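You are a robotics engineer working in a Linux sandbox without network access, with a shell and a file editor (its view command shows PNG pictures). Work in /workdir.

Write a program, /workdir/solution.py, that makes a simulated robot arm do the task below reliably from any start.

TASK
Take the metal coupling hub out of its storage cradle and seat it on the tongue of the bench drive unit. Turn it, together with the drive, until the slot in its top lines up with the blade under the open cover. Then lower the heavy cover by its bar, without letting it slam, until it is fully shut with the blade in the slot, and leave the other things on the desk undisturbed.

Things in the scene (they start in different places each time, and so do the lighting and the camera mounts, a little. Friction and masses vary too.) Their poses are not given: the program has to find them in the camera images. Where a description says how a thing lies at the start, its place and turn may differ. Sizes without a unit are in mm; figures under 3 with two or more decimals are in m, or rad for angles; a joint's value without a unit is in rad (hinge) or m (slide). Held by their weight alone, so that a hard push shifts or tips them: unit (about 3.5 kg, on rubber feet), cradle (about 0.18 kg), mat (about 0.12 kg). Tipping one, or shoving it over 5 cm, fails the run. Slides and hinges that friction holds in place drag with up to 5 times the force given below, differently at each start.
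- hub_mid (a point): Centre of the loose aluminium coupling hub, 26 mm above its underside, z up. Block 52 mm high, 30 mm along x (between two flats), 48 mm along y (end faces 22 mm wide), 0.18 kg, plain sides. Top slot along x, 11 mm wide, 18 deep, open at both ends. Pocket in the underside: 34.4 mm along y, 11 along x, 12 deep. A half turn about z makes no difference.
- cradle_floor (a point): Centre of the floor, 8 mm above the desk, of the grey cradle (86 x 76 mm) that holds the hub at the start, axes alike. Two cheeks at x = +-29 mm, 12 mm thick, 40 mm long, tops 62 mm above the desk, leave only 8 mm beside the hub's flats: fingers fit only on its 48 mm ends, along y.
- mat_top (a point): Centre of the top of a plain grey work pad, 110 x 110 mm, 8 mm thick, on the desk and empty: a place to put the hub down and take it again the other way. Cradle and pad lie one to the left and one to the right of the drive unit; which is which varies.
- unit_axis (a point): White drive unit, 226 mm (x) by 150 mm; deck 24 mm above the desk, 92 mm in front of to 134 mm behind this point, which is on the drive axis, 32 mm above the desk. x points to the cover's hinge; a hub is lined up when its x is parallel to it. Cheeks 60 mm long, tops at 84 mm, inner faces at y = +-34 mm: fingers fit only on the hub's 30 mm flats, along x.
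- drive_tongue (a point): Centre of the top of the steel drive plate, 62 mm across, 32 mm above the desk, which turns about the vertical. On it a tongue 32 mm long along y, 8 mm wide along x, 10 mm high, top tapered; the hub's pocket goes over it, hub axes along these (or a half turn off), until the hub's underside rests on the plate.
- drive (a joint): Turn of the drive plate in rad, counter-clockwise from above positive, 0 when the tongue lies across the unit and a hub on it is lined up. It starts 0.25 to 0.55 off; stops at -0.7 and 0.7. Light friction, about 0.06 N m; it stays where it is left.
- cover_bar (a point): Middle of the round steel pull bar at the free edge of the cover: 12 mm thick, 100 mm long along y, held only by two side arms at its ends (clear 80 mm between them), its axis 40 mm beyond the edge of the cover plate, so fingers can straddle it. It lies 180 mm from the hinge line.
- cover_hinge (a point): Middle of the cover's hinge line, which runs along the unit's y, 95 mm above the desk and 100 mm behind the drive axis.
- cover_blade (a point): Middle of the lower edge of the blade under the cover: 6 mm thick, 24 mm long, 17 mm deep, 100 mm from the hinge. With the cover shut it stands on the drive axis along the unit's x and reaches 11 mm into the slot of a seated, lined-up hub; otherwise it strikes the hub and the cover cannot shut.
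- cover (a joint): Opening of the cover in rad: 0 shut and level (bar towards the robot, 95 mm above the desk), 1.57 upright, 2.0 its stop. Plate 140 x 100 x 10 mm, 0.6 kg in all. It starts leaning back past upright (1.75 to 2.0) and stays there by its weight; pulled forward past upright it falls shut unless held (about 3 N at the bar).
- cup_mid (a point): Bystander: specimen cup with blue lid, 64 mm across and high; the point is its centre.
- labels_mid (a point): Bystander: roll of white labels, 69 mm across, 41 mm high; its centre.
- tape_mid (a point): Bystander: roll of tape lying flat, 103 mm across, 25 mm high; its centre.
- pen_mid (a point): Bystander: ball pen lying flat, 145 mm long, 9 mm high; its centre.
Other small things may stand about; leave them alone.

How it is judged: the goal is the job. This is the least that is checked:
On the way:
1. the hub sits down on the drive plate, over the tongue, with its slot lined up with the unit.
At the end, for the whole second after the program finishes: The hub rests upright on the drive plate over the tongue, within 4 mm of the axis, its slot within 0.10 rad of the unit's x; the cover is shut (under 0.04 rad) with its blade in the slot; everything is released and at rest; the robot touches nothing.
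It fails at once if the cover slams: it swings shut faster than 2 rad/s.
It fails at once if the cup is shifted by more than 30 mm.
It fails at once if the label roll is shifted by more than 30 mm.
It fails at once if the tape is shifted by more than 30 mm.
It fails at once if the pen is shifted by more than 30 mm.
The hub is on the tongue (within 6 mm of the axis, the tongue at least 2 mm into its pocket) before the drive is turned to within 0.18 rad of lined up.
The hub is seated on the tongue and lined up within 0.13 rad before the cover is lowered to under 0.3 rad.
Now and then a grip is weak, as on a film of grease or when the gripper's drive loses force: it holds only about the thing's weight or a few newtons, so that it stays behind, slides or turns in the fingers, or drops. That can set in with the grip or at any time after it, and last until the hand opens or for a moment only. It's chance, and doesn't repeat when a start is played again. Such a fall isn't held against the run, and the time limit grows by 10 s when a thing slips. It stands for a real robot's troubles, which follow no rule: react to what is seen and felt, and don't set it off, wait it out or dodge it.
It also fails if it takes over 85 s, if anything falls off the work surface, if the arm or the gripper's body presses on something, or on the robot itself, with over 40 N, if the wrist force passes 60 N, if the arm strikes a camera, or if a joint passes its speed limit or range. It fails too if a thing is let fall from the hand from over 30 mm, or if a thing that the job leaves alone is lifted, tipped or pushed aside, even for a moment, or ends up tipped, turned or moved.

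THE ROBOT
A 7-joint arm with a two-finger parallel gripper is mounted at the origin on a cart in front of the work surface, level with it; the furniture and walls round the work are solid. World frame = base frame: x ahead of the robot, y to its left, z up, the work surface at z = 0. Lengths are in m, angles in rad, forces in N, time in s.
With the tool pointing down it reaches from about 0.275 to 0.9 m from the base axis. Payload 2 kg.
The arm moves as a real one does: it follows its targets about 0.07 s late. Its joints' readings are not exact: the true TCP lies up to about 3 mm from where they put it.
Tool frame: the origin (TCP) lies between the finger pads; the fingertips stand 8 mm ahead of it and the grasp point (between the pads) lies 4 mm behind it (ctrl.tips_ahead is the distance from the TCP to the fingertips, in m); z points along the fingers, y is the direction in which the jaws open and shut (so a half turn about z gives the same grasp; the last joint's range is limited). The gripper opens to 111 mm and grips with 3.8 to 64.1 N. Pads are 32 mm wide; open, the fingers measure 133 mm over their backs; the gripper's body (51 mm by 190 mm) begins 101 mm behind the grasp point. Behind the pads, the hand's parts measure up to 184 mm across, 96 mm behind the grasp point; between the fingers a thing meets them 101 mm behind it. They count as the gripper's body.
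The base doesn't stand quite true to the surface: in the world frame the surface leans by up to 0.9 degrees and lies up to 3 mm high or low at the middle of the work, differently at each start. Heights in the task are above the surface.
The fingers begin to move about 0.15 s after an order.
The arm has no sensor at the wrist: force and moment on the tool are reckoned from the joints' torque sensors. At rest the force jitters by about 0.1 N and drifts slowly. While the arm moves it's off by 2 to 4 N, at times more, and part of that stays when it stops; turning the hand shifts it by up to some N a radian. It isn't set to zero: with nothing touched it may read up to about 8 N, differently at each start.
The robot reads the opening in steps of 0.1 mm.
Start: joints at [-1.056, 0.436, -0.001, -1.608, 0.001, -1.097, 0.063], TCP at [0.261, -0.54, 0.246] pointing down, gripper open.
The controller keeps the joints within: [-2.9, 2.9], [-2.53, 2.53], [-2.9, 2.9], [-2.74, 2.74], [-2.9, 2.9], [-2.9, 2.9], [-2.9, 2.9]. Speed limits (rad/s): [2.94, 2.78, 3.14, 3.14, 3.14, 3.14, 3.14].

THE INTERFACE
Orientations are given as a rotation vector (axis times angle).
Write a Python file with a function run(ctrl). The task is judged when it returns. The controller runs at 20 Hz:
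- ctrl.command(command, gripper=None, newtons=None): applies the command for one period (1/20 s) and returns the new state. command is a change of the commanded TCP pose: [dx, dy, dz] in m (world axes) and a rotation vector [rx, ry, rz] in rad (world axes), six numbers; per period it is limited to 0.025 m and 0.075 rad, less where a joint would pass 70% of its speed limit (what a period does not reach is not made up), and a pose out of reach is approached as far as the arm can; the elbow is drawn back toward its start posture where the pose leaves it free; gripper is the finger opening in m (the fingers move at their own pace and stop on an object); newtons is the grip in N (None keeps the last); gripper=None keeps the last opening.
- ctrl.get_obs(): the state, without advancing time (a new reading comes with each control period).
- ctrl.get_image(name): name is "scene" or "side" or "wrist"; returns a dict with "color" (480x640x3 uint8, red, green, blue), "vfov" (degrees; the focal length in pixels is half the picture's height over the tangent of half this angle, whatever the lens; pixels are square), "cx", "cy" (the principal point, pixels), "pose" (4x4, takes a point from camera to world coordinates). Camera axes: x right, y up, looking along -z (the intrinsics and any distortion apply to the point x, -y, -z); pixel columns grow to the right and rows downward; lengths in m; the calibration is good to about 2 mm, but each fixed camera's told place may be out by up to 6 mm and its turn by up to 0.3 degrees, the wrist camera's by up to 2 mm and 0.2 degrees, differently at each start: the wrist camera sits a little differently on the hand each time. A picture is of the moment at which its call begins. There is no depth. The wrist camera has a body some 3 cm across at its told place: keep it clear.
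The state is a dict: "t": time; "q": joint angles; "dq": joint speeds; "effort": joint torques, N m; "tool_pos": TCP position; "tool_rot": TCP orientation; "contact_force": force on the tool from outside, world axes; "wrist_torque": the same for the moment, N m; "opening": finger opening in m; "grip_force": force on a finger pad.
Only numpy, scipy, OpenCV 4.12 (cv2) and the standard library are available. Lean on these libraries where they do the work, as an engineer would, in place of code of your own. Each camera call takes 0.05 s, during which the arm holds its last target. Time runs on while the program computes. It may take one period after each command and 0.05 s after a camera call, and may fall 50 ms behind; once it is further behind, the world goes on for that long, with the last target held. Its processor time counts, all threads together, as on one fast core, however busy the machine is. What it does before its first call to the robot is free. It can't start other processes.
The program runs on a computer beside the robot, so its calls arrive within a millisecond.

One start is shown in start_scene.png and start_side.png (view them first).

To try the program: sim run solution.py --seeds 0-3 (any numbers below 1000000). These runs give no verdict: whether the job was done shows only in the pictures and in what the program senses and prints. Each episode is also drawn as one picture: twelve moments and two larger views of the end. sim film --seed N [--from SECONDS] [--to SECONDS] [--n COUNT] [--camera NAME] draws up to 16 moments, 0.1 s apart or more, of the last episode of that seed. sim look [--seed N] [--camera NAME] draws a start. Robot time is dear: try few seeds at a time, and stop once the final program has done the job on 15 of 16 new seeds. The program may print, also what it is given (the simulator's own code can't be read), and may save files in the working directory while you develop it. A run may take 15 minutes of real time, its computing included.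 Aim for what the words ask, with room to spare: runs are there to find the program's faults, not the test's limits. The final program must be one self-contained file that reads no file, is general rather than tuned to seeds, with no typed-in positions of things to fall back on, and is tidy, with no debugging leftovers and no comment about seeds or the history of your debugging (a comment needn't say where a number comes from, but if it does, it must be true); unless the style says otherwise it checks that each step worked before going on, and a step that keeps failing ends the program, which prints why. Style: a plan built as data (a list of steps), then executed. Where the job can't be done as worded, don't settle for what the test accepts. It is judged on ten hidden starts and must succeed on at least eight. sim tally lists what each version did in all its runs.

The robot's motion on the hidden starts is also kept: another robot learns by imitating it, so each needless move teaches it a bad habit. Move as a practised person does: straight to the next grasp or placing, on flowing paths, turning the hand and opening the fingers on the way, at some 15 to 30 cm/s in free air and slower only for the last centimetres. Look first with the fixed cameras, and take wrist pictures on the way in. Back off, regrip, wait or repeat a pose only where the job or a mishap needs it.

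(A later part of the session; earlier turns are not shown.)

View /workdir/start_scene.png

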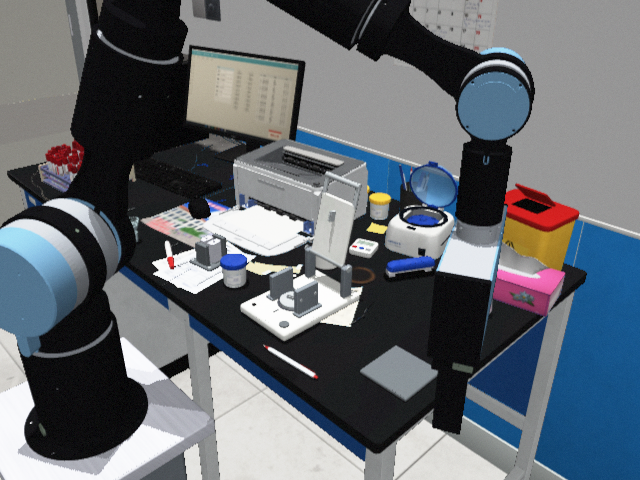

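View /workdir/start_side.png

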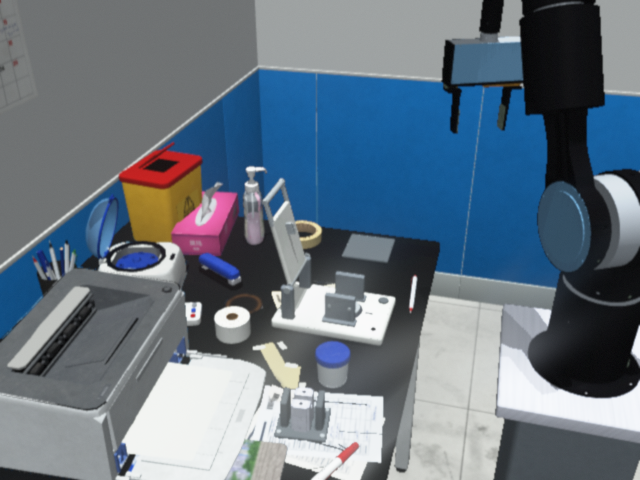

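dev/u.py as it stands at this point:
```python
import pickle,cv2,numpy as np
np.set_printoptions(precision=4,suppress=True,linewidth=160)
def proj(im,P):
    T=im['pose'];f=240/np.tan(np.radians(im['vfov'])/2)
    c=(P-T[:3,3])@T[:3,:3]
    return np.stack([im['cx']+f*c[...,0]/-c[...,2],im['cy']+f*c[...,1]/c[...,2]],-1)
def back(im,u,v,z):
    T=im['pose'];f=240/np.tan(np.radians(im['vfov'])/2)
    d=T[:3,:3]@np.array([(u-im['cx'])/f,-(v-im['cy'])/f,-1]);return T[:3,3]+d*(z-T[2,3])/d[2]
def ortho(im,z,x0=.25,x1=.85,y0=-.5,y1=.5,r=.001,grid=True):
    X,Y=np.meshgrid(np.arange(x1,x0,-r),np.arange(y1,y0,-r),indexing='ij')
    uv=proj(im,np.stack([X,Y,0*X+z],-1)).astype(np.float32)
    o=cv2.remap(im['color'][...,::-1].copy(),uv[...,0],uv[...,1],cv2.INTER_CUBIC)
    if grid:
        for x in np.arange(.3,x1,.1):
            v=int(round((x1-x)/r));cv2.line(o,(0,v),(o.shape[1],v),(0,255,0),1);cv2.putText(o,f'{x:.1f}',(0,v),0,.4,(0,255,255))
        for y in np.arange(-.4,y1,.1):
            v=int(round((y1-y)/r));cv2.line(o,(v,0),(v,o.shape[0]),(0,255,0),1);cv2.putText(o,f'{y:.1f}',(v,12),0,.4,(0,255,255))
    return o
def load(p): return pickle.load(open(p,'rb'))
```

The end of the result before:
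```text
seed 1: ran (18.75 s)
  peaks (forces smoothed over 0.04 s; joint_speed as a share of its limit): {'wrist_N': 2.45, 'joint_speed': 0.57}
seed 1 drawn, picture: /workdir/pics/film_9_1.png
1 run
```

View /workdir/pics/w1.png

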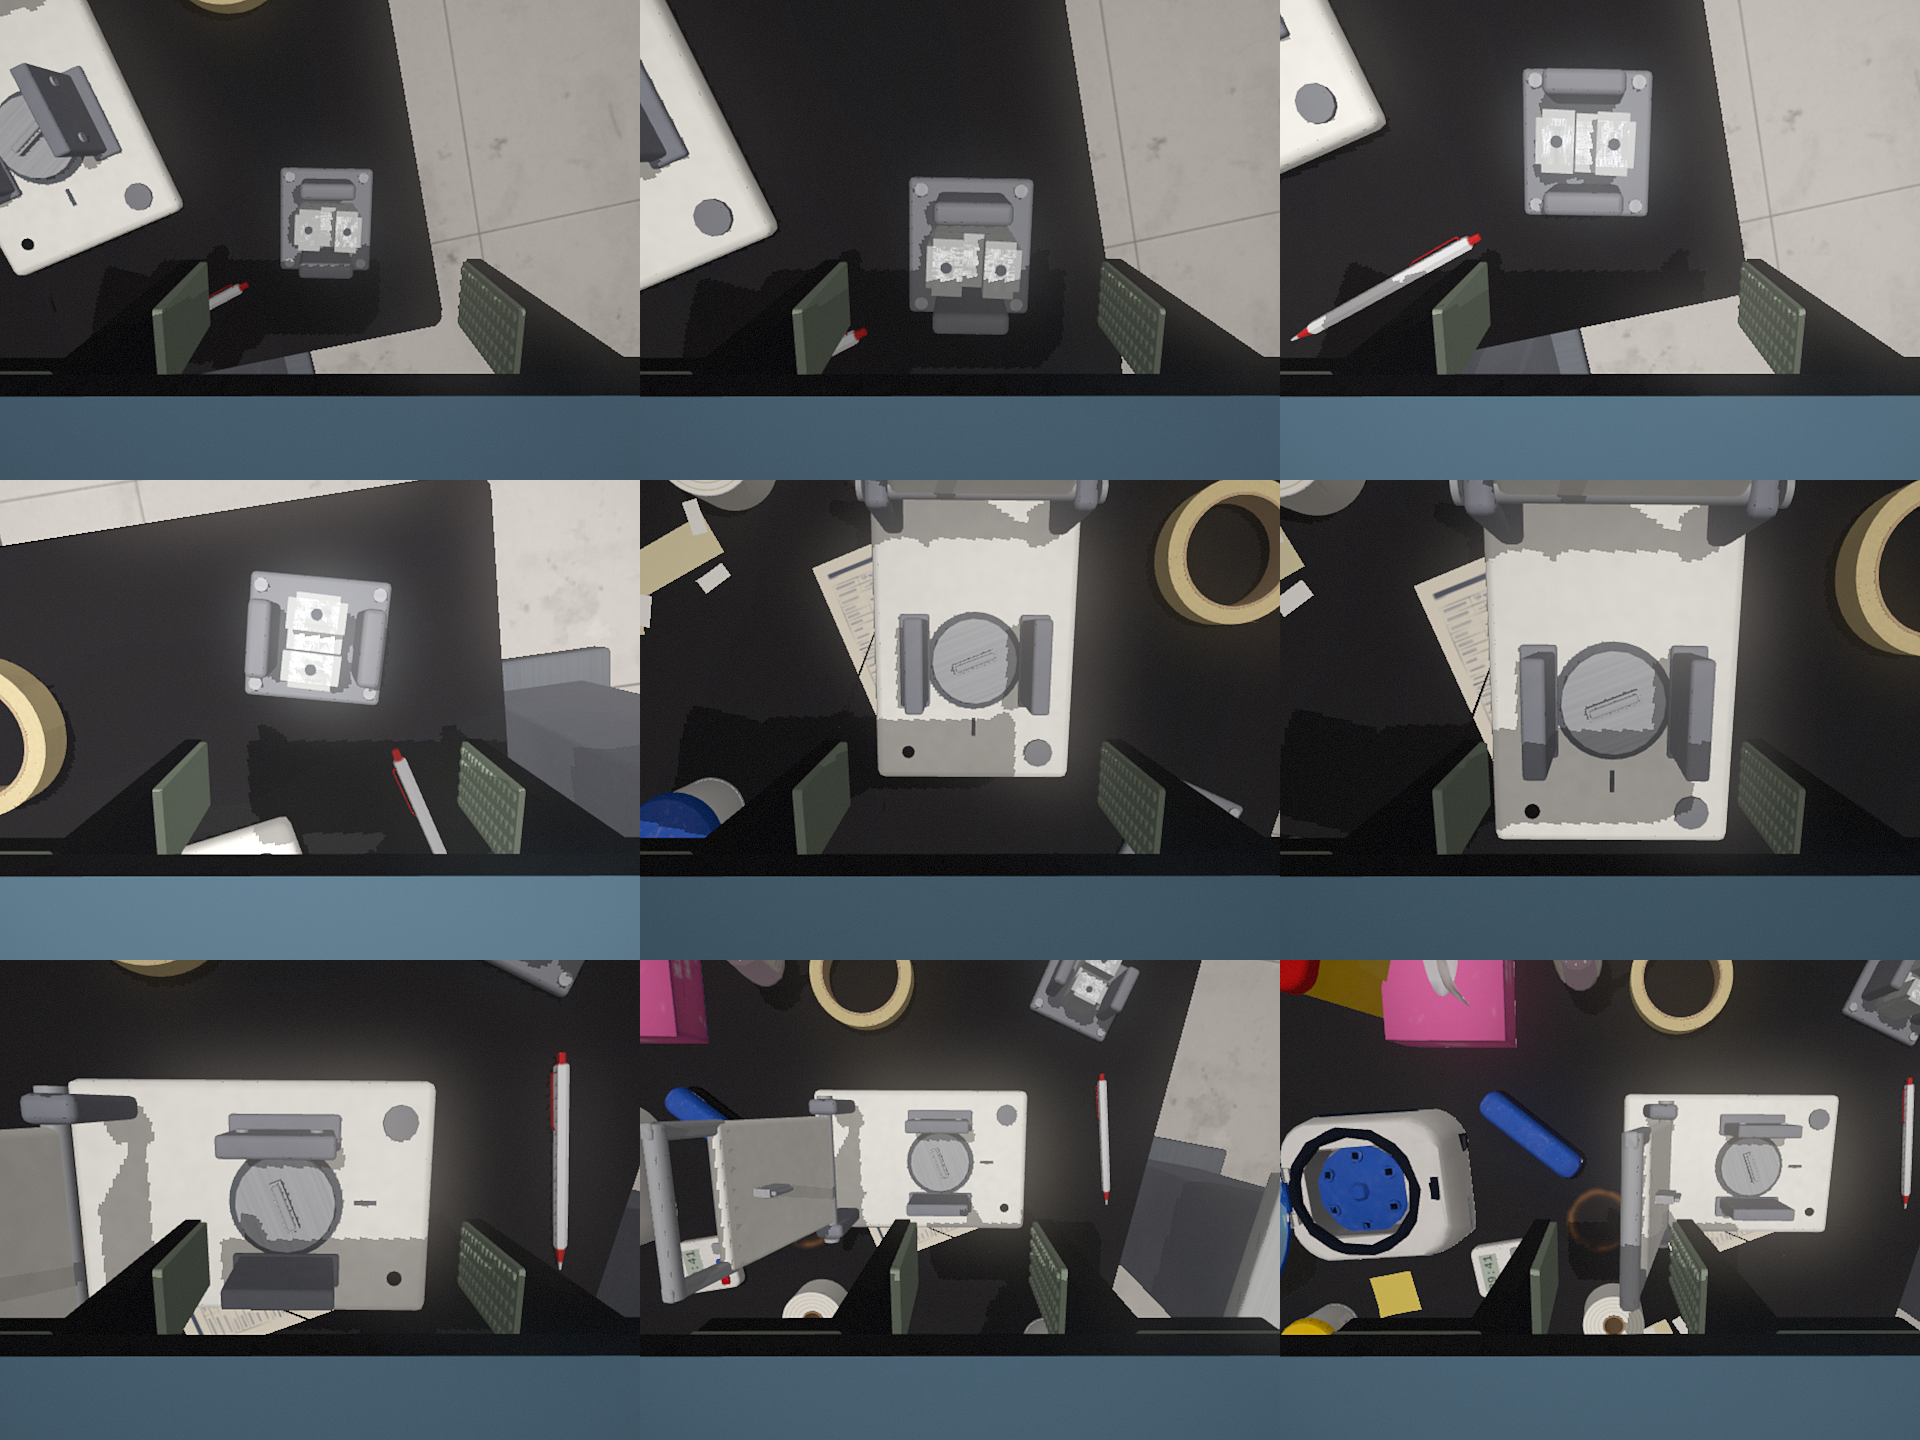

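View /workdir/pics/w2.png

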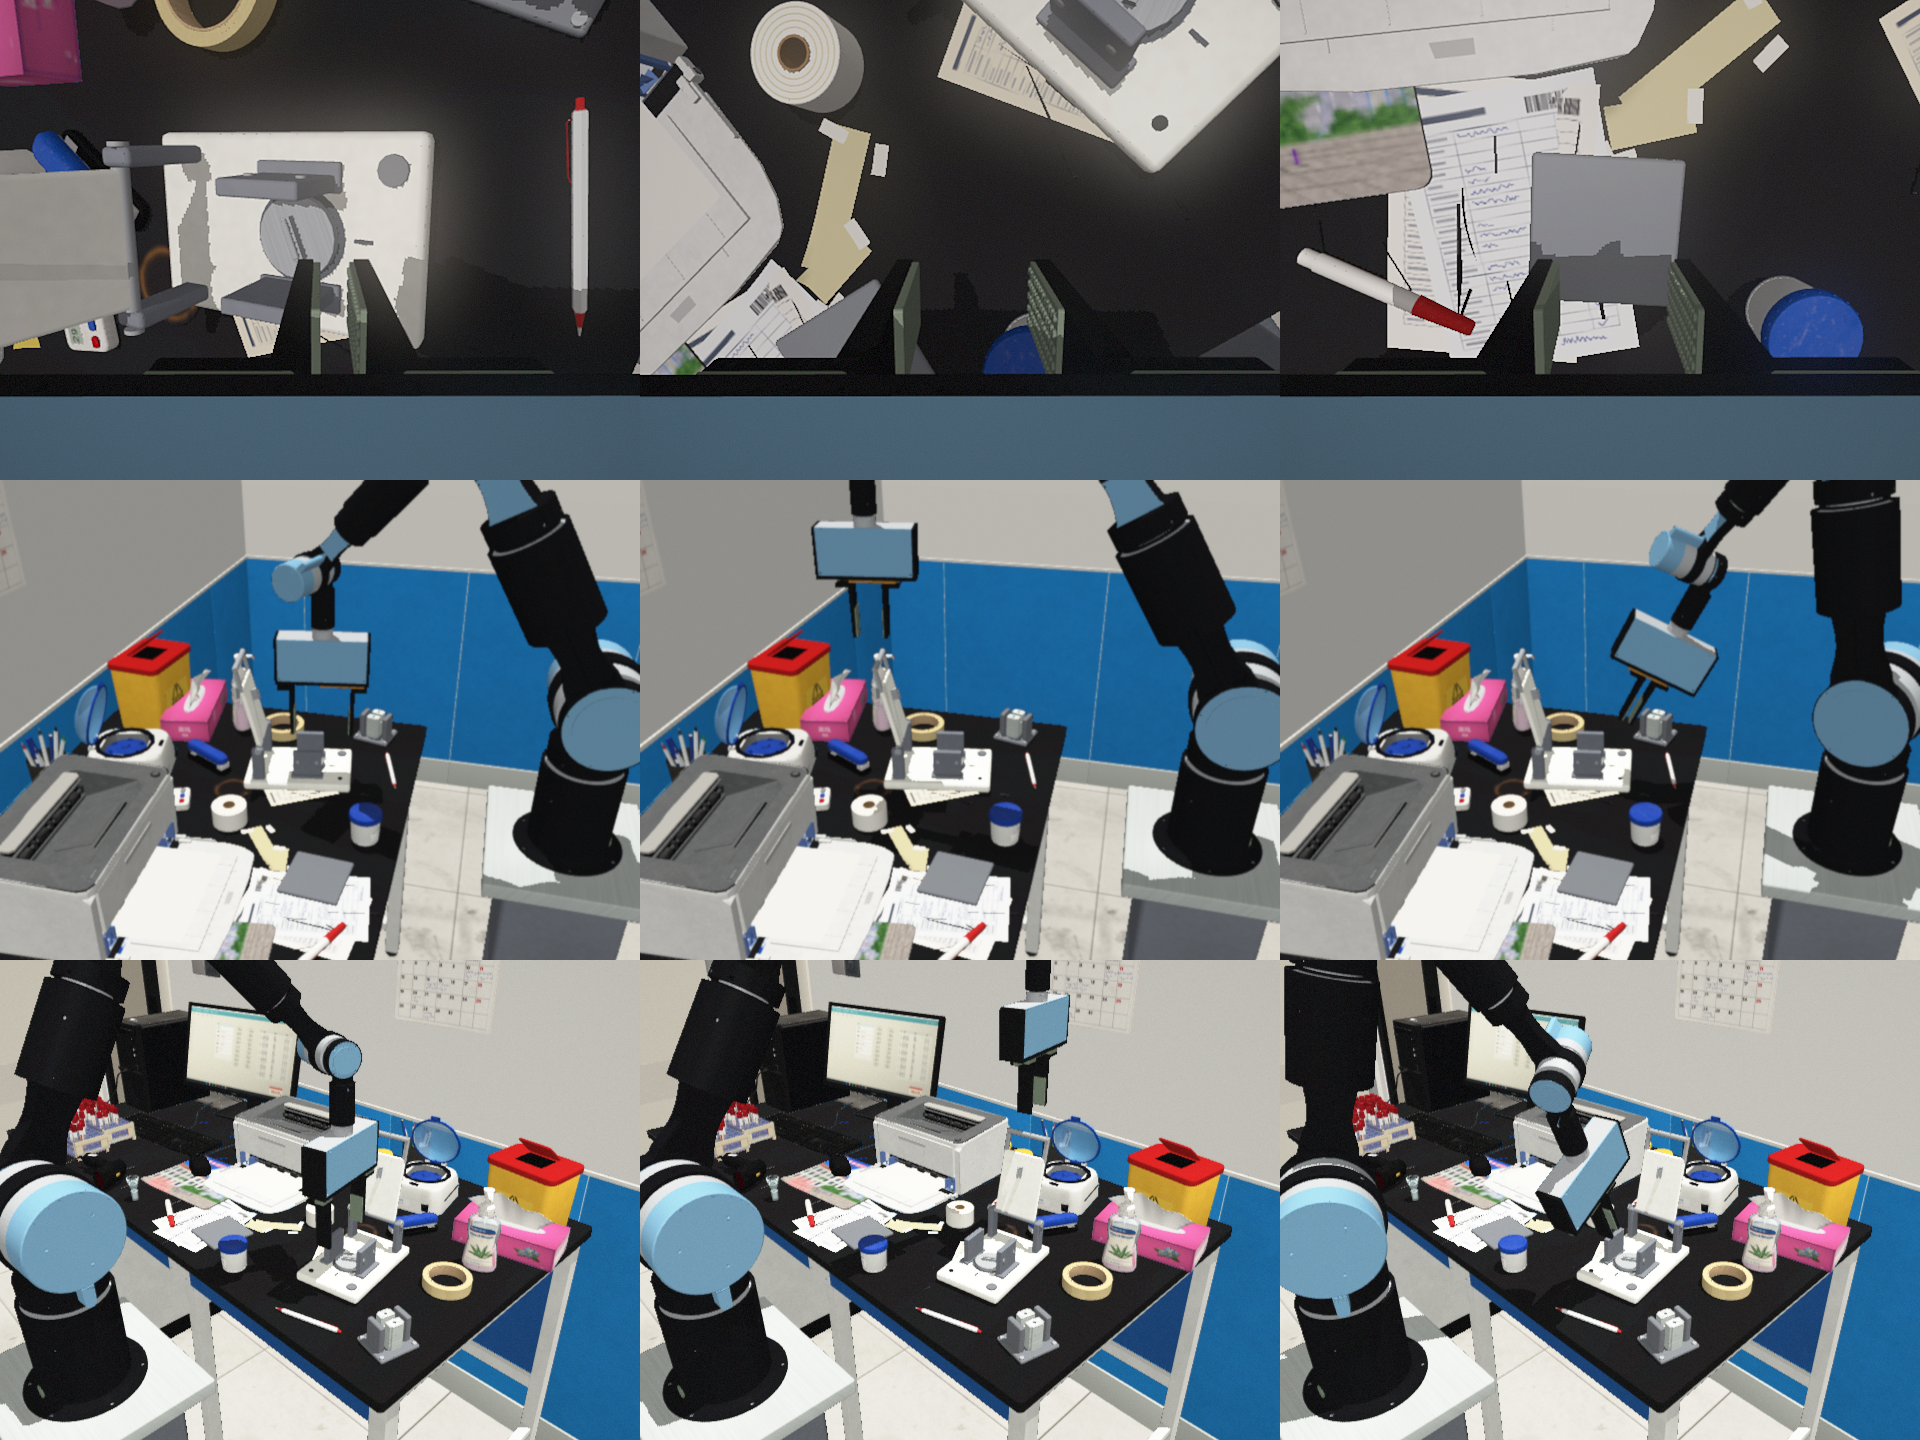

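```bash
cd /workdir; cat > dev/v4.py <<'E'
from u import *
from scipy.spatial.transform import Rotation as Rot
log,ims=load('data/survey1.pkl')
W=[i for i in ims if i['name']=='wrist']
def z(k,u,v,h=80): return cv2.resize(W[k]['color'][v-h:v+h,u-h:u+h,::-1],(640,640),interpolation=cv2.INTER_CUBIC)
cv2.imwrite('pics/z.png',np.vstack([np.hstack([z(1,330,255),z(2,308,142),z(3,318,158)]),np.hstack([z(5,333,222),z(6,286,240),z(10,300,235)])]))
for o in log[::6]: print(f"{o['t']:.2f}",o['q'].round(2),((o['tool_pos']-o['cp'])*1e3).round(1),(Rot.from_rotvec(o['tool_rot'])*Rot.from_rotvec(o['cR']).inv()).as_rotvec().round(3),o['contact_force'].round(1),o['wrist_torque'].round(2),round(o['opening'],4))
for w in W:
    o=w['obs'];T=np.eye(4);T[:3,:3]=Rot.from_rotvec(o['tool_rot']).as_matrix();T[:3,3]=o['tool_pos'];C=np.linalg.inv(T)@w['pose'];print(C[:3,3],Rot.from_matrix(C[:3,:3]).as_rotvec())
print([ (round(o['t'],2),round(o['opening'],4)) for o in log if .052<o['opening']<.11])
E
python3 dev/v4.py
```

View /workdir/pics/z.png

```text
0.05 [-1.06  0.44 -0.   -1.61  0.   -1.1   0.06] [-0.8 -1.2  0.2] [-0.     0.    -0.005] [ 0.1 -3.7 -1.2] [ 0.01  0.01 -0.04] 0.1111
0.35 [-1.01  0.41  0.02 -1.67 -0.01 -1.06  0.  ] [-11.2 -14.8   2.2] [ 0.001  0.001 -0.057] [ 1.1 -3.  -1.2] [-0.    0.03  0.07] 0.1111
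0.65 [-0.9   0.35  0.09 -1.8  -0.04 -1.   -0.12] [-12.7 -17.8   4.5] [-0.    -0.001 -0.071] [ 2.  -1.  -1.3] [ 0.05 -0.    0.1 ] 0.1111
0.95 [-0.77  0.32  0.16 -1.88 -0.06 -0.94 -0.22] [ -8.3 -11.4   3.7] [ 0.    -0.002 -0.049] [ 1.8  1.8 -1.2] [0.14 0.01 0.16] 0.1111
1.25 [-0.69  0.32  0.18 -1.9  -0.07 -0.92 -0.28] [1.6 2.1 1.5] [-0.001 -0.002  0.004] [ 3.4  1.9 -0.5] [ 0.14 -0.11  0.17] 0.1111
1.60 [-0.67  0.34  0.16 -1.9  -0.07 -0.9  -0.28] [ 1.2 -2.3 13.9] [-0.004 -0.006 -0.002] [3.  1.  1.6] [ 0.03 -0.06  0.19] 0.1111
1.90 [-0.64  0.44  0.12 -1.97 -0.07 -0.74 -0.28] [ 0.  -0.4 12.9] [ 0.001 -0.002 -0.002] [ 3.   0.3 -1.6] [ 0.03 -0.02  0.12] 0.1111
2.20 [-0.63  0.48  0.1  -1.98 -0.07 -0.69 -0.28] [-0.8 -0.  -0.5] [ 0.001  0.001 -0.   ] [ 2.3  0.8 -2. ] [0.11 0.1  0.15] 0.1111
2.55 [-0.63  0.46  0.07 -2.02 -0.05 -0.67 -0.33] [11.7  0.8  0.1] [ 0.    -0.001  0.003] [ 2.8  1.6 -1.8] [0.11 0.02 0.21] 0.1111
2.85 [-0.66  0.42  0.05 -2.09 -0.03 -0.63 -0.39] [-1.3 -0.9  1.8] [-0.001 -0.001 -0.004] [ 1.5  1.7 -1.7] [0.12 0.19 0.22] 0.1111
3.20 [-0.65  0.42  0.03 -2.09 -0.02 -0.63 -0.39] [-0.4 -0.6  0.1] [-0.    -0.001  0.016] [ 2.   1.4 -1.3] [0.09 0.05 0.19] 0.1111
3.50 [-0.59  0.43 -0.02 -2.07  0.01 -0.64 -0.25] [-2.  -2.4  0.2] [-0.001 -0.002  0.048] [ 2.4  0.6 -2. ] [0.12 0.08 0.16] 0.1111
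3.80 [-0.5   0.45 -0.1  -2.04  0.07 -0.65  0.01] [-2.7 -2.8  0. ] [-0.001 -0.002  0.068] [ 1.5 -0.1 -2.7] [0.18 0.1  0.1 ] 0.1111
4.10 [-0.39  0.48 -0.18 -2.01  0.13 -0.67  0.34] [-2.7 -2.8 -0. ] [-0.002 -0.001  0.074] [ 0.5 -2.  -2.7] [0.17 0.05 0.  ] 0.1111
4.40 [-0.3   0.5  -0.25 -1.97  0.19 -0.69  0.66] [-2.1 -2.2 -0. ] [-0.002 -0.001  0.064] [-1.6 -3.7 -2. ] [ 0.1   0.02 -0.11] 0.1111
4.70 [-0.24  0.52 -0.3  -1.95  0.23 -0.71  0.91] [-0.9 -1.1  0. ] [-0.002 -0.     0.04 ] [-2.6 -4.3 -1.5] [ 0.02  0.02 -0.1 ] 0.1111
5.00 [-0.22  0.52 -0.31 -1.94  0.23 -0.71  1.03] [0.4 0.1 0. ] [-0.002  0.     0.002] [-2.8 -5.  -0.7] [-0.07  0.04 -0.04] 0.1111
5.35 [-0.24  0.51 -0.28 -1.95  0.21 -0.71  1.04] [-0.9 -1.7 -0.1] [-0.001  0.001 -0.014] [-2.4 -4.6 -0.5] [-0.12  0.06 -0.03] 0.1111
5.65 [-0.25  0.49 -0.23 -1.96  0.17 -0.71  0.98] [-1.3 -3.5 -1.1] [-0.001 -0.001 -0.041] [-2.9 -4.5 -1.8] [ 0.01  0.03 -0.12] 0.1111
5.95 [-0.26  0.45 -0.16 -1.97  0.11 -0.72  0.83] [-2.  -4.8 -1.6] [-0.001 -0.002 -0.06 ] [-1.7 -3.5 -1.6] [ 0.02  0.05 -0.12] 0.1111
6.25 [-0.27  0.42 -0.08 -1.98  0.04 -0.75  0.62] [-2.3 -5.5 -1.8] [-0.001 -0.002 -0.071] [-0.2 -2.5 -1.3] [ 0.04  0.04 -0.07] 0.1111
6.55 [-0.28  0.38  0.01 -1.98 -0.01 -0.78  0.38] [-2.5 -5.4 -1.8] [-0.001 -0.002 -0.072] [ 2.8 -0.7 -1.4] [ 0.1  -0.    0.14] 0.1111
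6.85 [-0.28  0.36  0.08 -1.98 -0.04 -0.81  0.13] [-3.  -4.7 -1.9] [-0.    -0.001 -0.064] [ 2.4  1.2 -1.9] [0.13 0.06 0.18] 0.1111
7.15 [-0.28  0.34  0.14 -1.97 -0.06 -0.84 -0.08] [-2.5 -4.1 -1.3] [-0.    -0.001 -0.049] [ 2.   1.3 -1.3] [0.08 0.06 0.14] 0.1111
7.45 [-0.26  0.34  0.16 -1.95 -0.07 -0.86 -0.23] [-1.4 -2.  -0.3] [ 0.    -0.002 -0.022] [ 1.   2.4 -1.3] [0.09 0.1  0.2 ] 0.1111
7.75 [-0.25  0.34  0.14 -1.94 -0.06 -0.86 -0.27] [ 0.2 -0.2  1.4] [-0.001 -0.003  0.001] [ 1.8  2.5 -1. ] [0.07 0.05 0.23] 0.1111
8.10 [-0.22  0.37  0.12 -1.94 -0.06 -0.82 -0.27] [-1.2 -0.3 14.6] [-0.    -0.008 -0.001] [2.  2.8 1. ] [ 0.07 -0.05  0.25] 0.1111
8.40 [-0.2   0.47  0.1  -1.95 -0.06 -0.73 -0.27] [-1.8  0.6  0.2] [ 0.002  0.005 -0.   ] [ 2.2  3.  -2.1] [ 0.09 -0.02  0.26] 0.1111
8.75 [-0.19  0.47  0.08 -1.95 -0.06 -0.72 -0.27] [ 0.5 -0.2  1.8] [-0.001 -0.003  0.009] [ 1.3  3.2 -1.6] [0.11 0.09 0.28] 0.1111
9.05 [-0.16  0.48  0.04 -1.94 -0.03 -0.72 -0.18] [ 0.9 -0.5  1.1] [-0.001 -0.004  0.042] [ 2.2  2.6 -1.6] [0.11 0.07 0.25] 0.1111
9.35 [-0.1   0.49 -0.04 -1.92  0.03 -0.73  0.03] [ 1.1 -0.3  1. ] [-0.001 -0.004  0.064] [ 2.3  1.8 -1.2] [0.1  0.03 0.24] 0.1111
9.65 [-0.04  0.5  -0.12 -1.9   0.09 -0.74  0.3 ] [ 1.2 -0.2  0.9] [-0.001 -0.004  0.073] [ 2.9 -0.4 -0.7] [ 0.05 -0.03  0.15] 0.1111
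9.95 [ 0.02  0.52 -0.2  -1.89  0.15 -0.75  0.6 ] [ 1.2 -0.1  0.9] [-0.001 -0.003  0.068] [ 1.  -2.5 -2.3] [ 0.11  0.05 -0.  ] 0.1111
10.25 [ 0.06  0.53 -0.26 -1.88  0.19 -0.76  0.85] [ 1.  -0.1  1. ] [-0.002 -0.003  0.051] [ 1.1 -3.6 -2.1] [0.1  0.   0.05] 0.1111
10.55 [ 0.08  0.54 -0.29 -1.87  0.21 -0.76  1.02] [ 0.8 -0.1  1.1] [-0.002 -0.003  0.02 ] [ 0.4 -3.1 -1.2] [ 0.04 -0.01  0.03] 0.1111
10.85 [ 0.07  0.53 -0.27 -1.87  0.2  -0.76  1.06] [0.2 0.4 0.2] [-0.001  0.001  0.   ] [ 0.6 -3.4 -1.3] [ 0.03 -0.02  0.09] 0.1111
11.30 [ 0.07  0.48 -0.27 -1.85  0.16 -0.85  1.09] [ -2.4   0.1 -23. ] [ 0.     0.008 -0.001] [-0.2 -4.3 -3.6] [ 0.09 -0.02  0.04] 0.0798
11.60 [ 0.08  0.34 -0.27 -1.73  0.1  -1.08  1.15] [ -0.5  -0.7 -18.9] [-0.001 -0.002 -0.001] [-1.1 -3.6 -1.7] [ 0.1   0.01 -0.02] 0.0501
11.90 [ 0.06  0.28 -0.25 -1.64  0.07 -1.23  1.17] [ 0.8 -0.2  3. ] [-0.001 -0.008  0.   ] [-0.6 -4.6 -0.2] [ 0.05  0.   -0.01] 0.05
12.25 [ 0.05  0.29 -0.22 -1.63  0.07 -1.23  1.18] [-14.   -2.3   0.7] [-0.     0.002 -0.002] [-3.4 -5.  -1.3] [-0.07  0.25 -0.05] 0.05
12.55 [ 0.02  0.43 -0.15 -1.42  0.06 -1.29  1.23] [-22.8  -3.6   0.9] [-0.001 -0.    -0.   ] [-0.6 -4.  -0.6] [-0.03  0.   -0.03] 0.05
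12.85 [-0.01  0.57 -0.08 -1.2   0.04 -1.38  1.29] [-2.3 -0.2 -4.5] [0.    0.004 0.001] [ 1.4 -3.1 -1.3] [ 0.05 -0.18 -0.02] 0.05
13.30 [-0.02  0.56 -0.06 -1.2   0.03 -1.38  1.29] [5.1 0.9 3.5] [-0.002  0.005 -0.   ] [ 0.5 -3.4  0.1] [ 0.03 -0.09 -0.01] 0.05
13.60 [-0.02  0.43 -0.09 -1.47  0.07 -1.17  1.24] [20.8  5.1  4.7] [-0.006  0.029  0.004] [ 0.4 -3.9 -1. ] [-0.    0.02  0.01] 0.0303
13.90 [-0.05  0.23 -0.15 -1.85  0.15 -0.87  1.09] [18.1  5.2  7.8] [-0.006  0.025  0.004] [-2.3 -3.3 -2. ] [ 0.    0.34 -0.15] 0.03
14.20 [-0.11  0.12 -0.18 -2.06  0.24 -0.71  0.93] [0.  0.7 2.7] [-0.001  0.004 -0.002] [-2.4 -3.6 -1.5] [-0.12  0.52 -0.05] 0.03
14.55 [-0.12  0.12 -0.17 -2.07  0.25 -0.7   0.91] [2.  0.5 7.7] [-0.004  0.008  0.004] [-1.9 -3.5  0.3] [-0.06  0.34 -0.18] 0.03
14.85 [-0.23  0.18 -0.11 -2.2   0.52 -0.46  0.59] [ 1.8  2.6 17. ] [-0.007  0.018  0.009] [-2.3 -3.  -1.1] [-0.11  0.54 -0.18] 0.0122
15.15 [-0.39  0.23  0.01 -2.27  0.76 -0.35  0.31] [-1.8 -2.9 -2.9] [ 0.002  0.006 -0.007] [-3.1 -6.  -1.2] [-0.27  0.6  -0.28] 0.012
15.60 [-0.35  0.22  0.01 -2.27  0.72 -0.35  0.33] [ 1.5 -8.9  0.7] [ 0.006 -0.008 -0.032] [-2.6 -6.1 -2.1] [-0.18  0.57 -0.28] 0.0299
15.90 [-0.19  0.21 -0.01 -2.27  0.54 -0.37  0.43] [  1.7 -15.    0.8] [ 0.015 -0.015 -0.058] [-1.8 -4.1 -2.3] [-0.09  0.49 -0.25] 0.0479
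16.20 [ 0.04  0.21 -0.01 -2.25  0.3  -0.43  0.57] [  1.4 -17.3   1.7] [ 0.019 -0.02  -0.069] [-0.2 -3.3 -0.2] [-0.22  0.29 -0.14] 0.0479
16.55 [ 0.24  0.25  0.03 -2.19  0.11 -0.55  0.64] [  0.5 -18.2   1.4] [ 0.018 -0.018 -0.068] [ 1.2 -2.8 -0.5] [-0.28  0.18  0.  ] 0.0479
16.85 [ 0.38  0.3   0.09 -2.1  -0.01 -0.68  0.64] [  0.7 -10.4   1.3] [ 0.015 -0.014 -0.045] [ 2.5  1.9 -1. ] [0.06 0.07 0.21] 0.0479
17.15 [ 0.45  0.34  0.12 -2.03 -0.05 -0.76  0.61] [-0.  -1.8  0.6] [ 0.005 -0.005 -0.011] [ 2.2  3.1 -0.7] [0.15 0.02 0.23] 0.0479
[ 0.0662 -0.0075 -0.1884] [2.1093 2.1096 0.224 ]
[ 0.0662 -0.0076 -0.1884] [2.1094 2.1096 0.224 ]
[ 0.0662 -0.0076 -0.1884] [2.1093 2.1096 0.224 ]
[ 0.0662 -0.0075 -0.1884] [2.1093 2.1096 0.224 ]
[ 0.0662 -0.0076 -0.1884] [2.1093 2.1096 0.224 ]
[ 0.0662 -0.0075 -0.1884] [2.1093 2.1096 0.224 ]
[ 0.0662 -0.0076 -0.1884] [2.1093 2.1096 0.224 ]
[ 0.0662 -0.0075 -0.1884] [2.1093 2.1096 0.224 ]
[ 0.0662 -0.0075 -0.1884] [2.1093 2.1096 0.224 ]
[ 0.0662 -0.0076 -0.1884] [2.1093 2.1096 0.224 ]
[ 0.0662 -0.0076 -0.1884] [2.1094 2.1096 0.224 ]
[ 0.0662 -0.0075 -0.1884] [2.1093 2.1096 0.224 ]
[ 0.0662 -0.0076 -0.1884] [2.1093 2.1096 0.224 ]
[(11.2, 0.1049), (11.25, 0.0932), (11.3, 0.0798), (11.35, 0.0656), (11.4, 0.0555)]
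```

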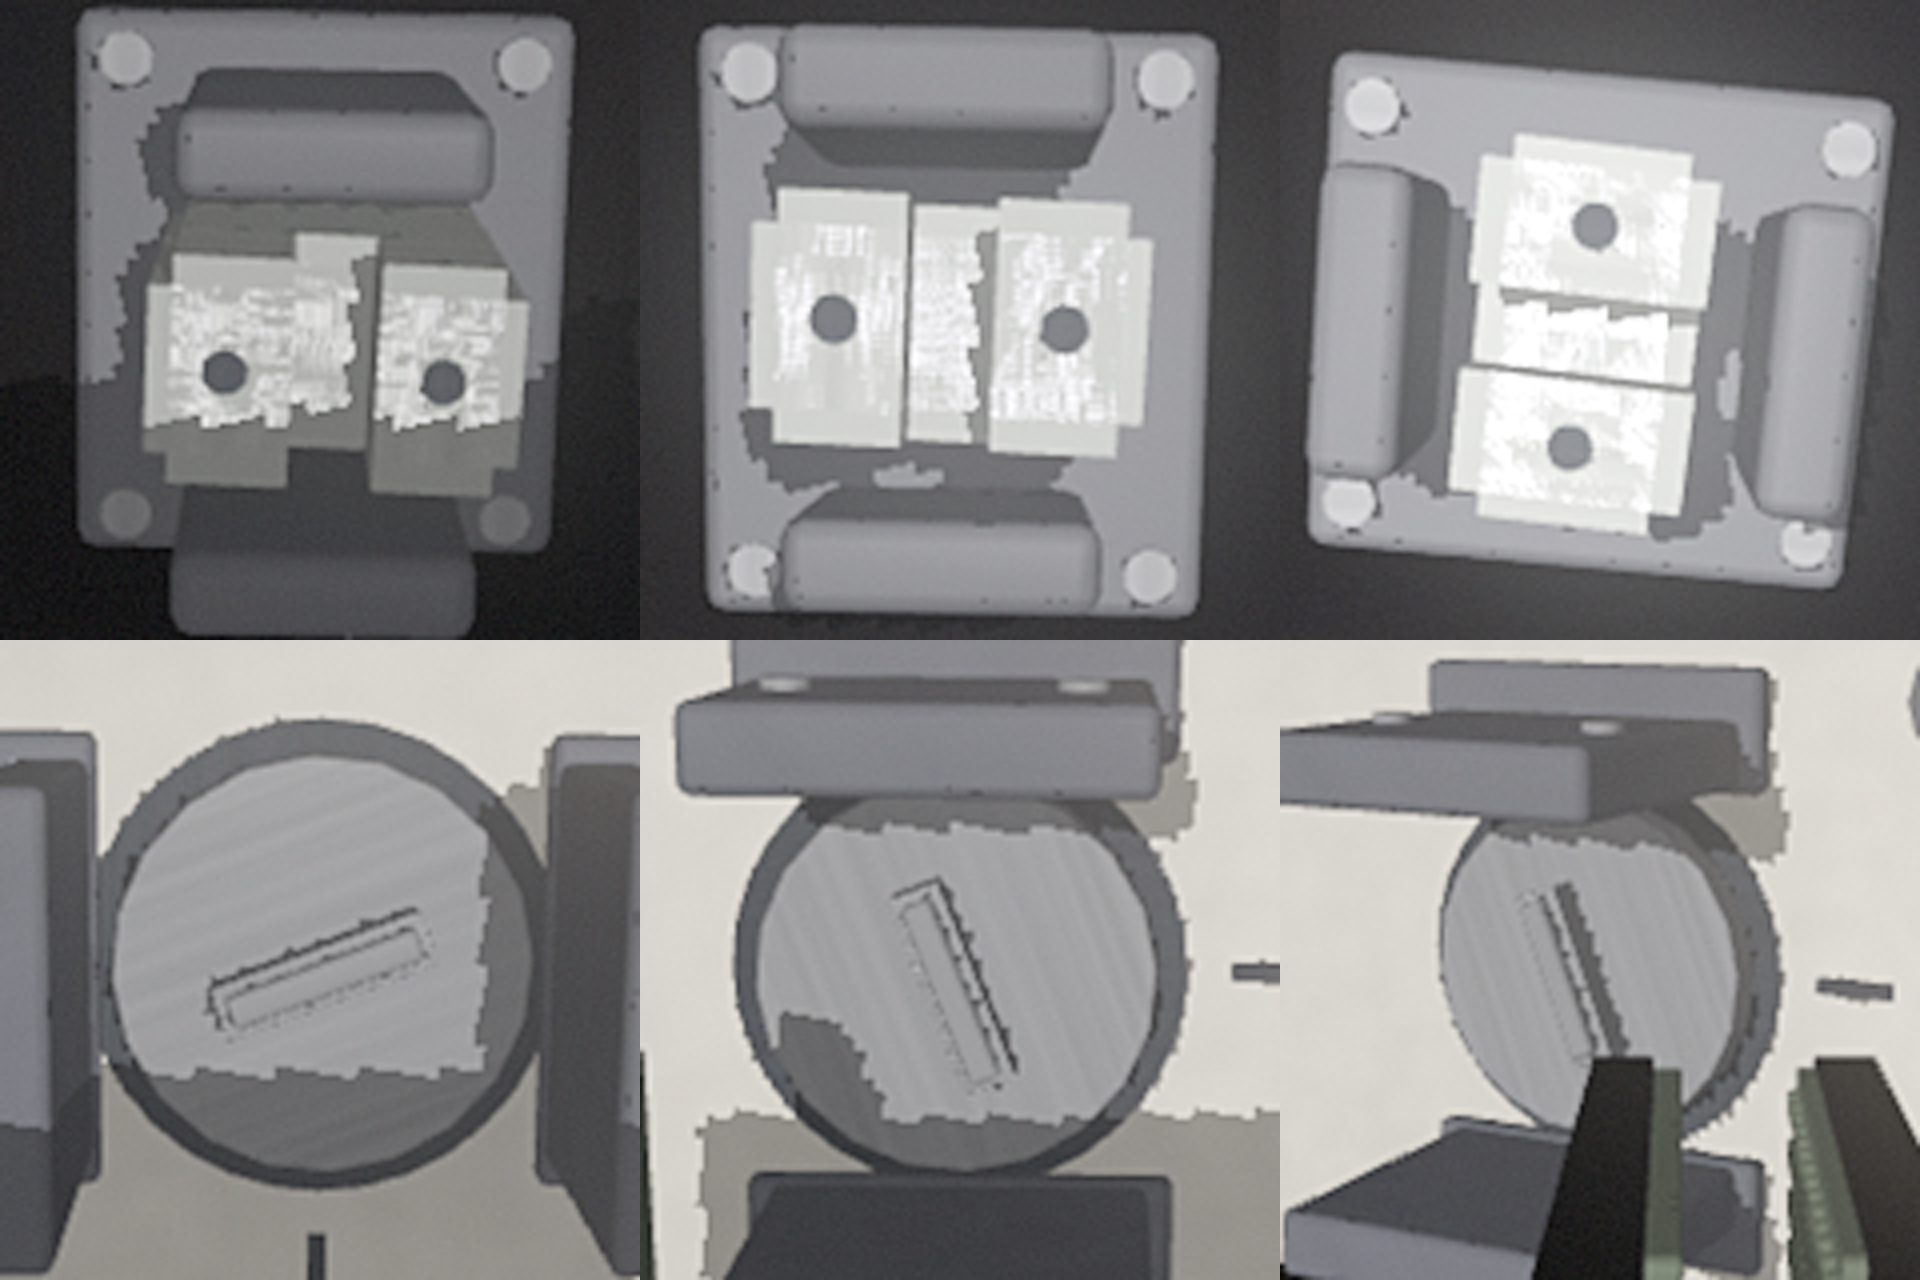

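```bash
cd /workdir; cat > dev/v5.py <<'E'
from u import *
log,ims=load('data/survey1.pkl')
W=[i for i in ims if i['name']=='wrist']
def tri(obs):
    A=np.zeros((3,3));b=np.zeros(3)
    for k,u,v in obs:
        o=W[k]['pose'][:3,3];d=back(W[k],u,v,0)-o;d/=np.linalg.norm(d);M=np.eye(3)-np.outer(d,d);A+=M;b+=M@o
    return np.linalg.solve(A,b)
dot=tri([(0,27.5,244),(4,268,271.5),(5,252.5,331),(6,394,318),(7,364,247.5),(8,529.5,251.5)])
disc=tri([(0,138.5,196.5),(1,73,217),(2,36,103),(4,398,272.5),(5,411,332.5),(6,401,163),(7,366.5,155),(8,539,159)])
mark=tri([(0,71,197),(4,333.5,247),(5,332,301),(6,365,243),(7,346.5,202),(8,515,206)])
ax=tri([(4,333.5,181),(5,333,223),(6,285.5,241),(7,300,202),(8,469,207)])
print(dot,disc,mark,ax)
yaw=np.arctan2(*(ax-mark)[1::-1]);print(yaw)
c,s=np.cos(yaw),np.sin(yaw)
for p in (dot,disc,mark): d=p-ax;print(c*d[0]+s*d[1],-s*d[0]+c*d[1])
def o(im,z):
    r=.0004;Y,X=np.meshgrid(np.arange(.09,-.09,-r),np.arange(-.11,.15,r),indexing='ij')
    uv=proj(im,np.stack([ax[0]+c*X-s*Y,ax[1]+s*X+c*Y,0*X+z+dot[2]-.024],-1)).astype(np.float32)
    a=cv2.remap(im['color'][...,::-1].copy(),uv[...,0],uv[...,1],cv2.INTER_CUBIC)
    for x in range(-100,150,10):
        for y in range(-80,90,10): cv2.circle(a,(int(round((x+110)/.4)),int(round((90-y)/.4))),2 if x%50==0 and y%50==0 else 1,(0,0,255) if x%50==0 or y%50==0 else (0,200,0),-1)
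    cv2.putText(a,str(z),(0,20),0,.7,(0,255,255));return a
cv2.imwrite('pics/z.png',np.vstack([np.hstack([o(W[k],z) for z in (.024,.084,.095)]) for k in (4,6,7)]))
E
python3 dev/v5.py
```

View /workdir/pics/z.png

```text
[ 0.4593 -0.0661  0.0266] [ 0.4779 -0.1638  0.0264] [ 0.4886 -0.1112  0.0257] [ 0.538  -0.1016  0.0271]
0.19213384182161022
-0.07040249318638614 0.04987196810493736
-0.07086230095706127 -0.0496123441208428
-0.05034551585133882 0.0
```

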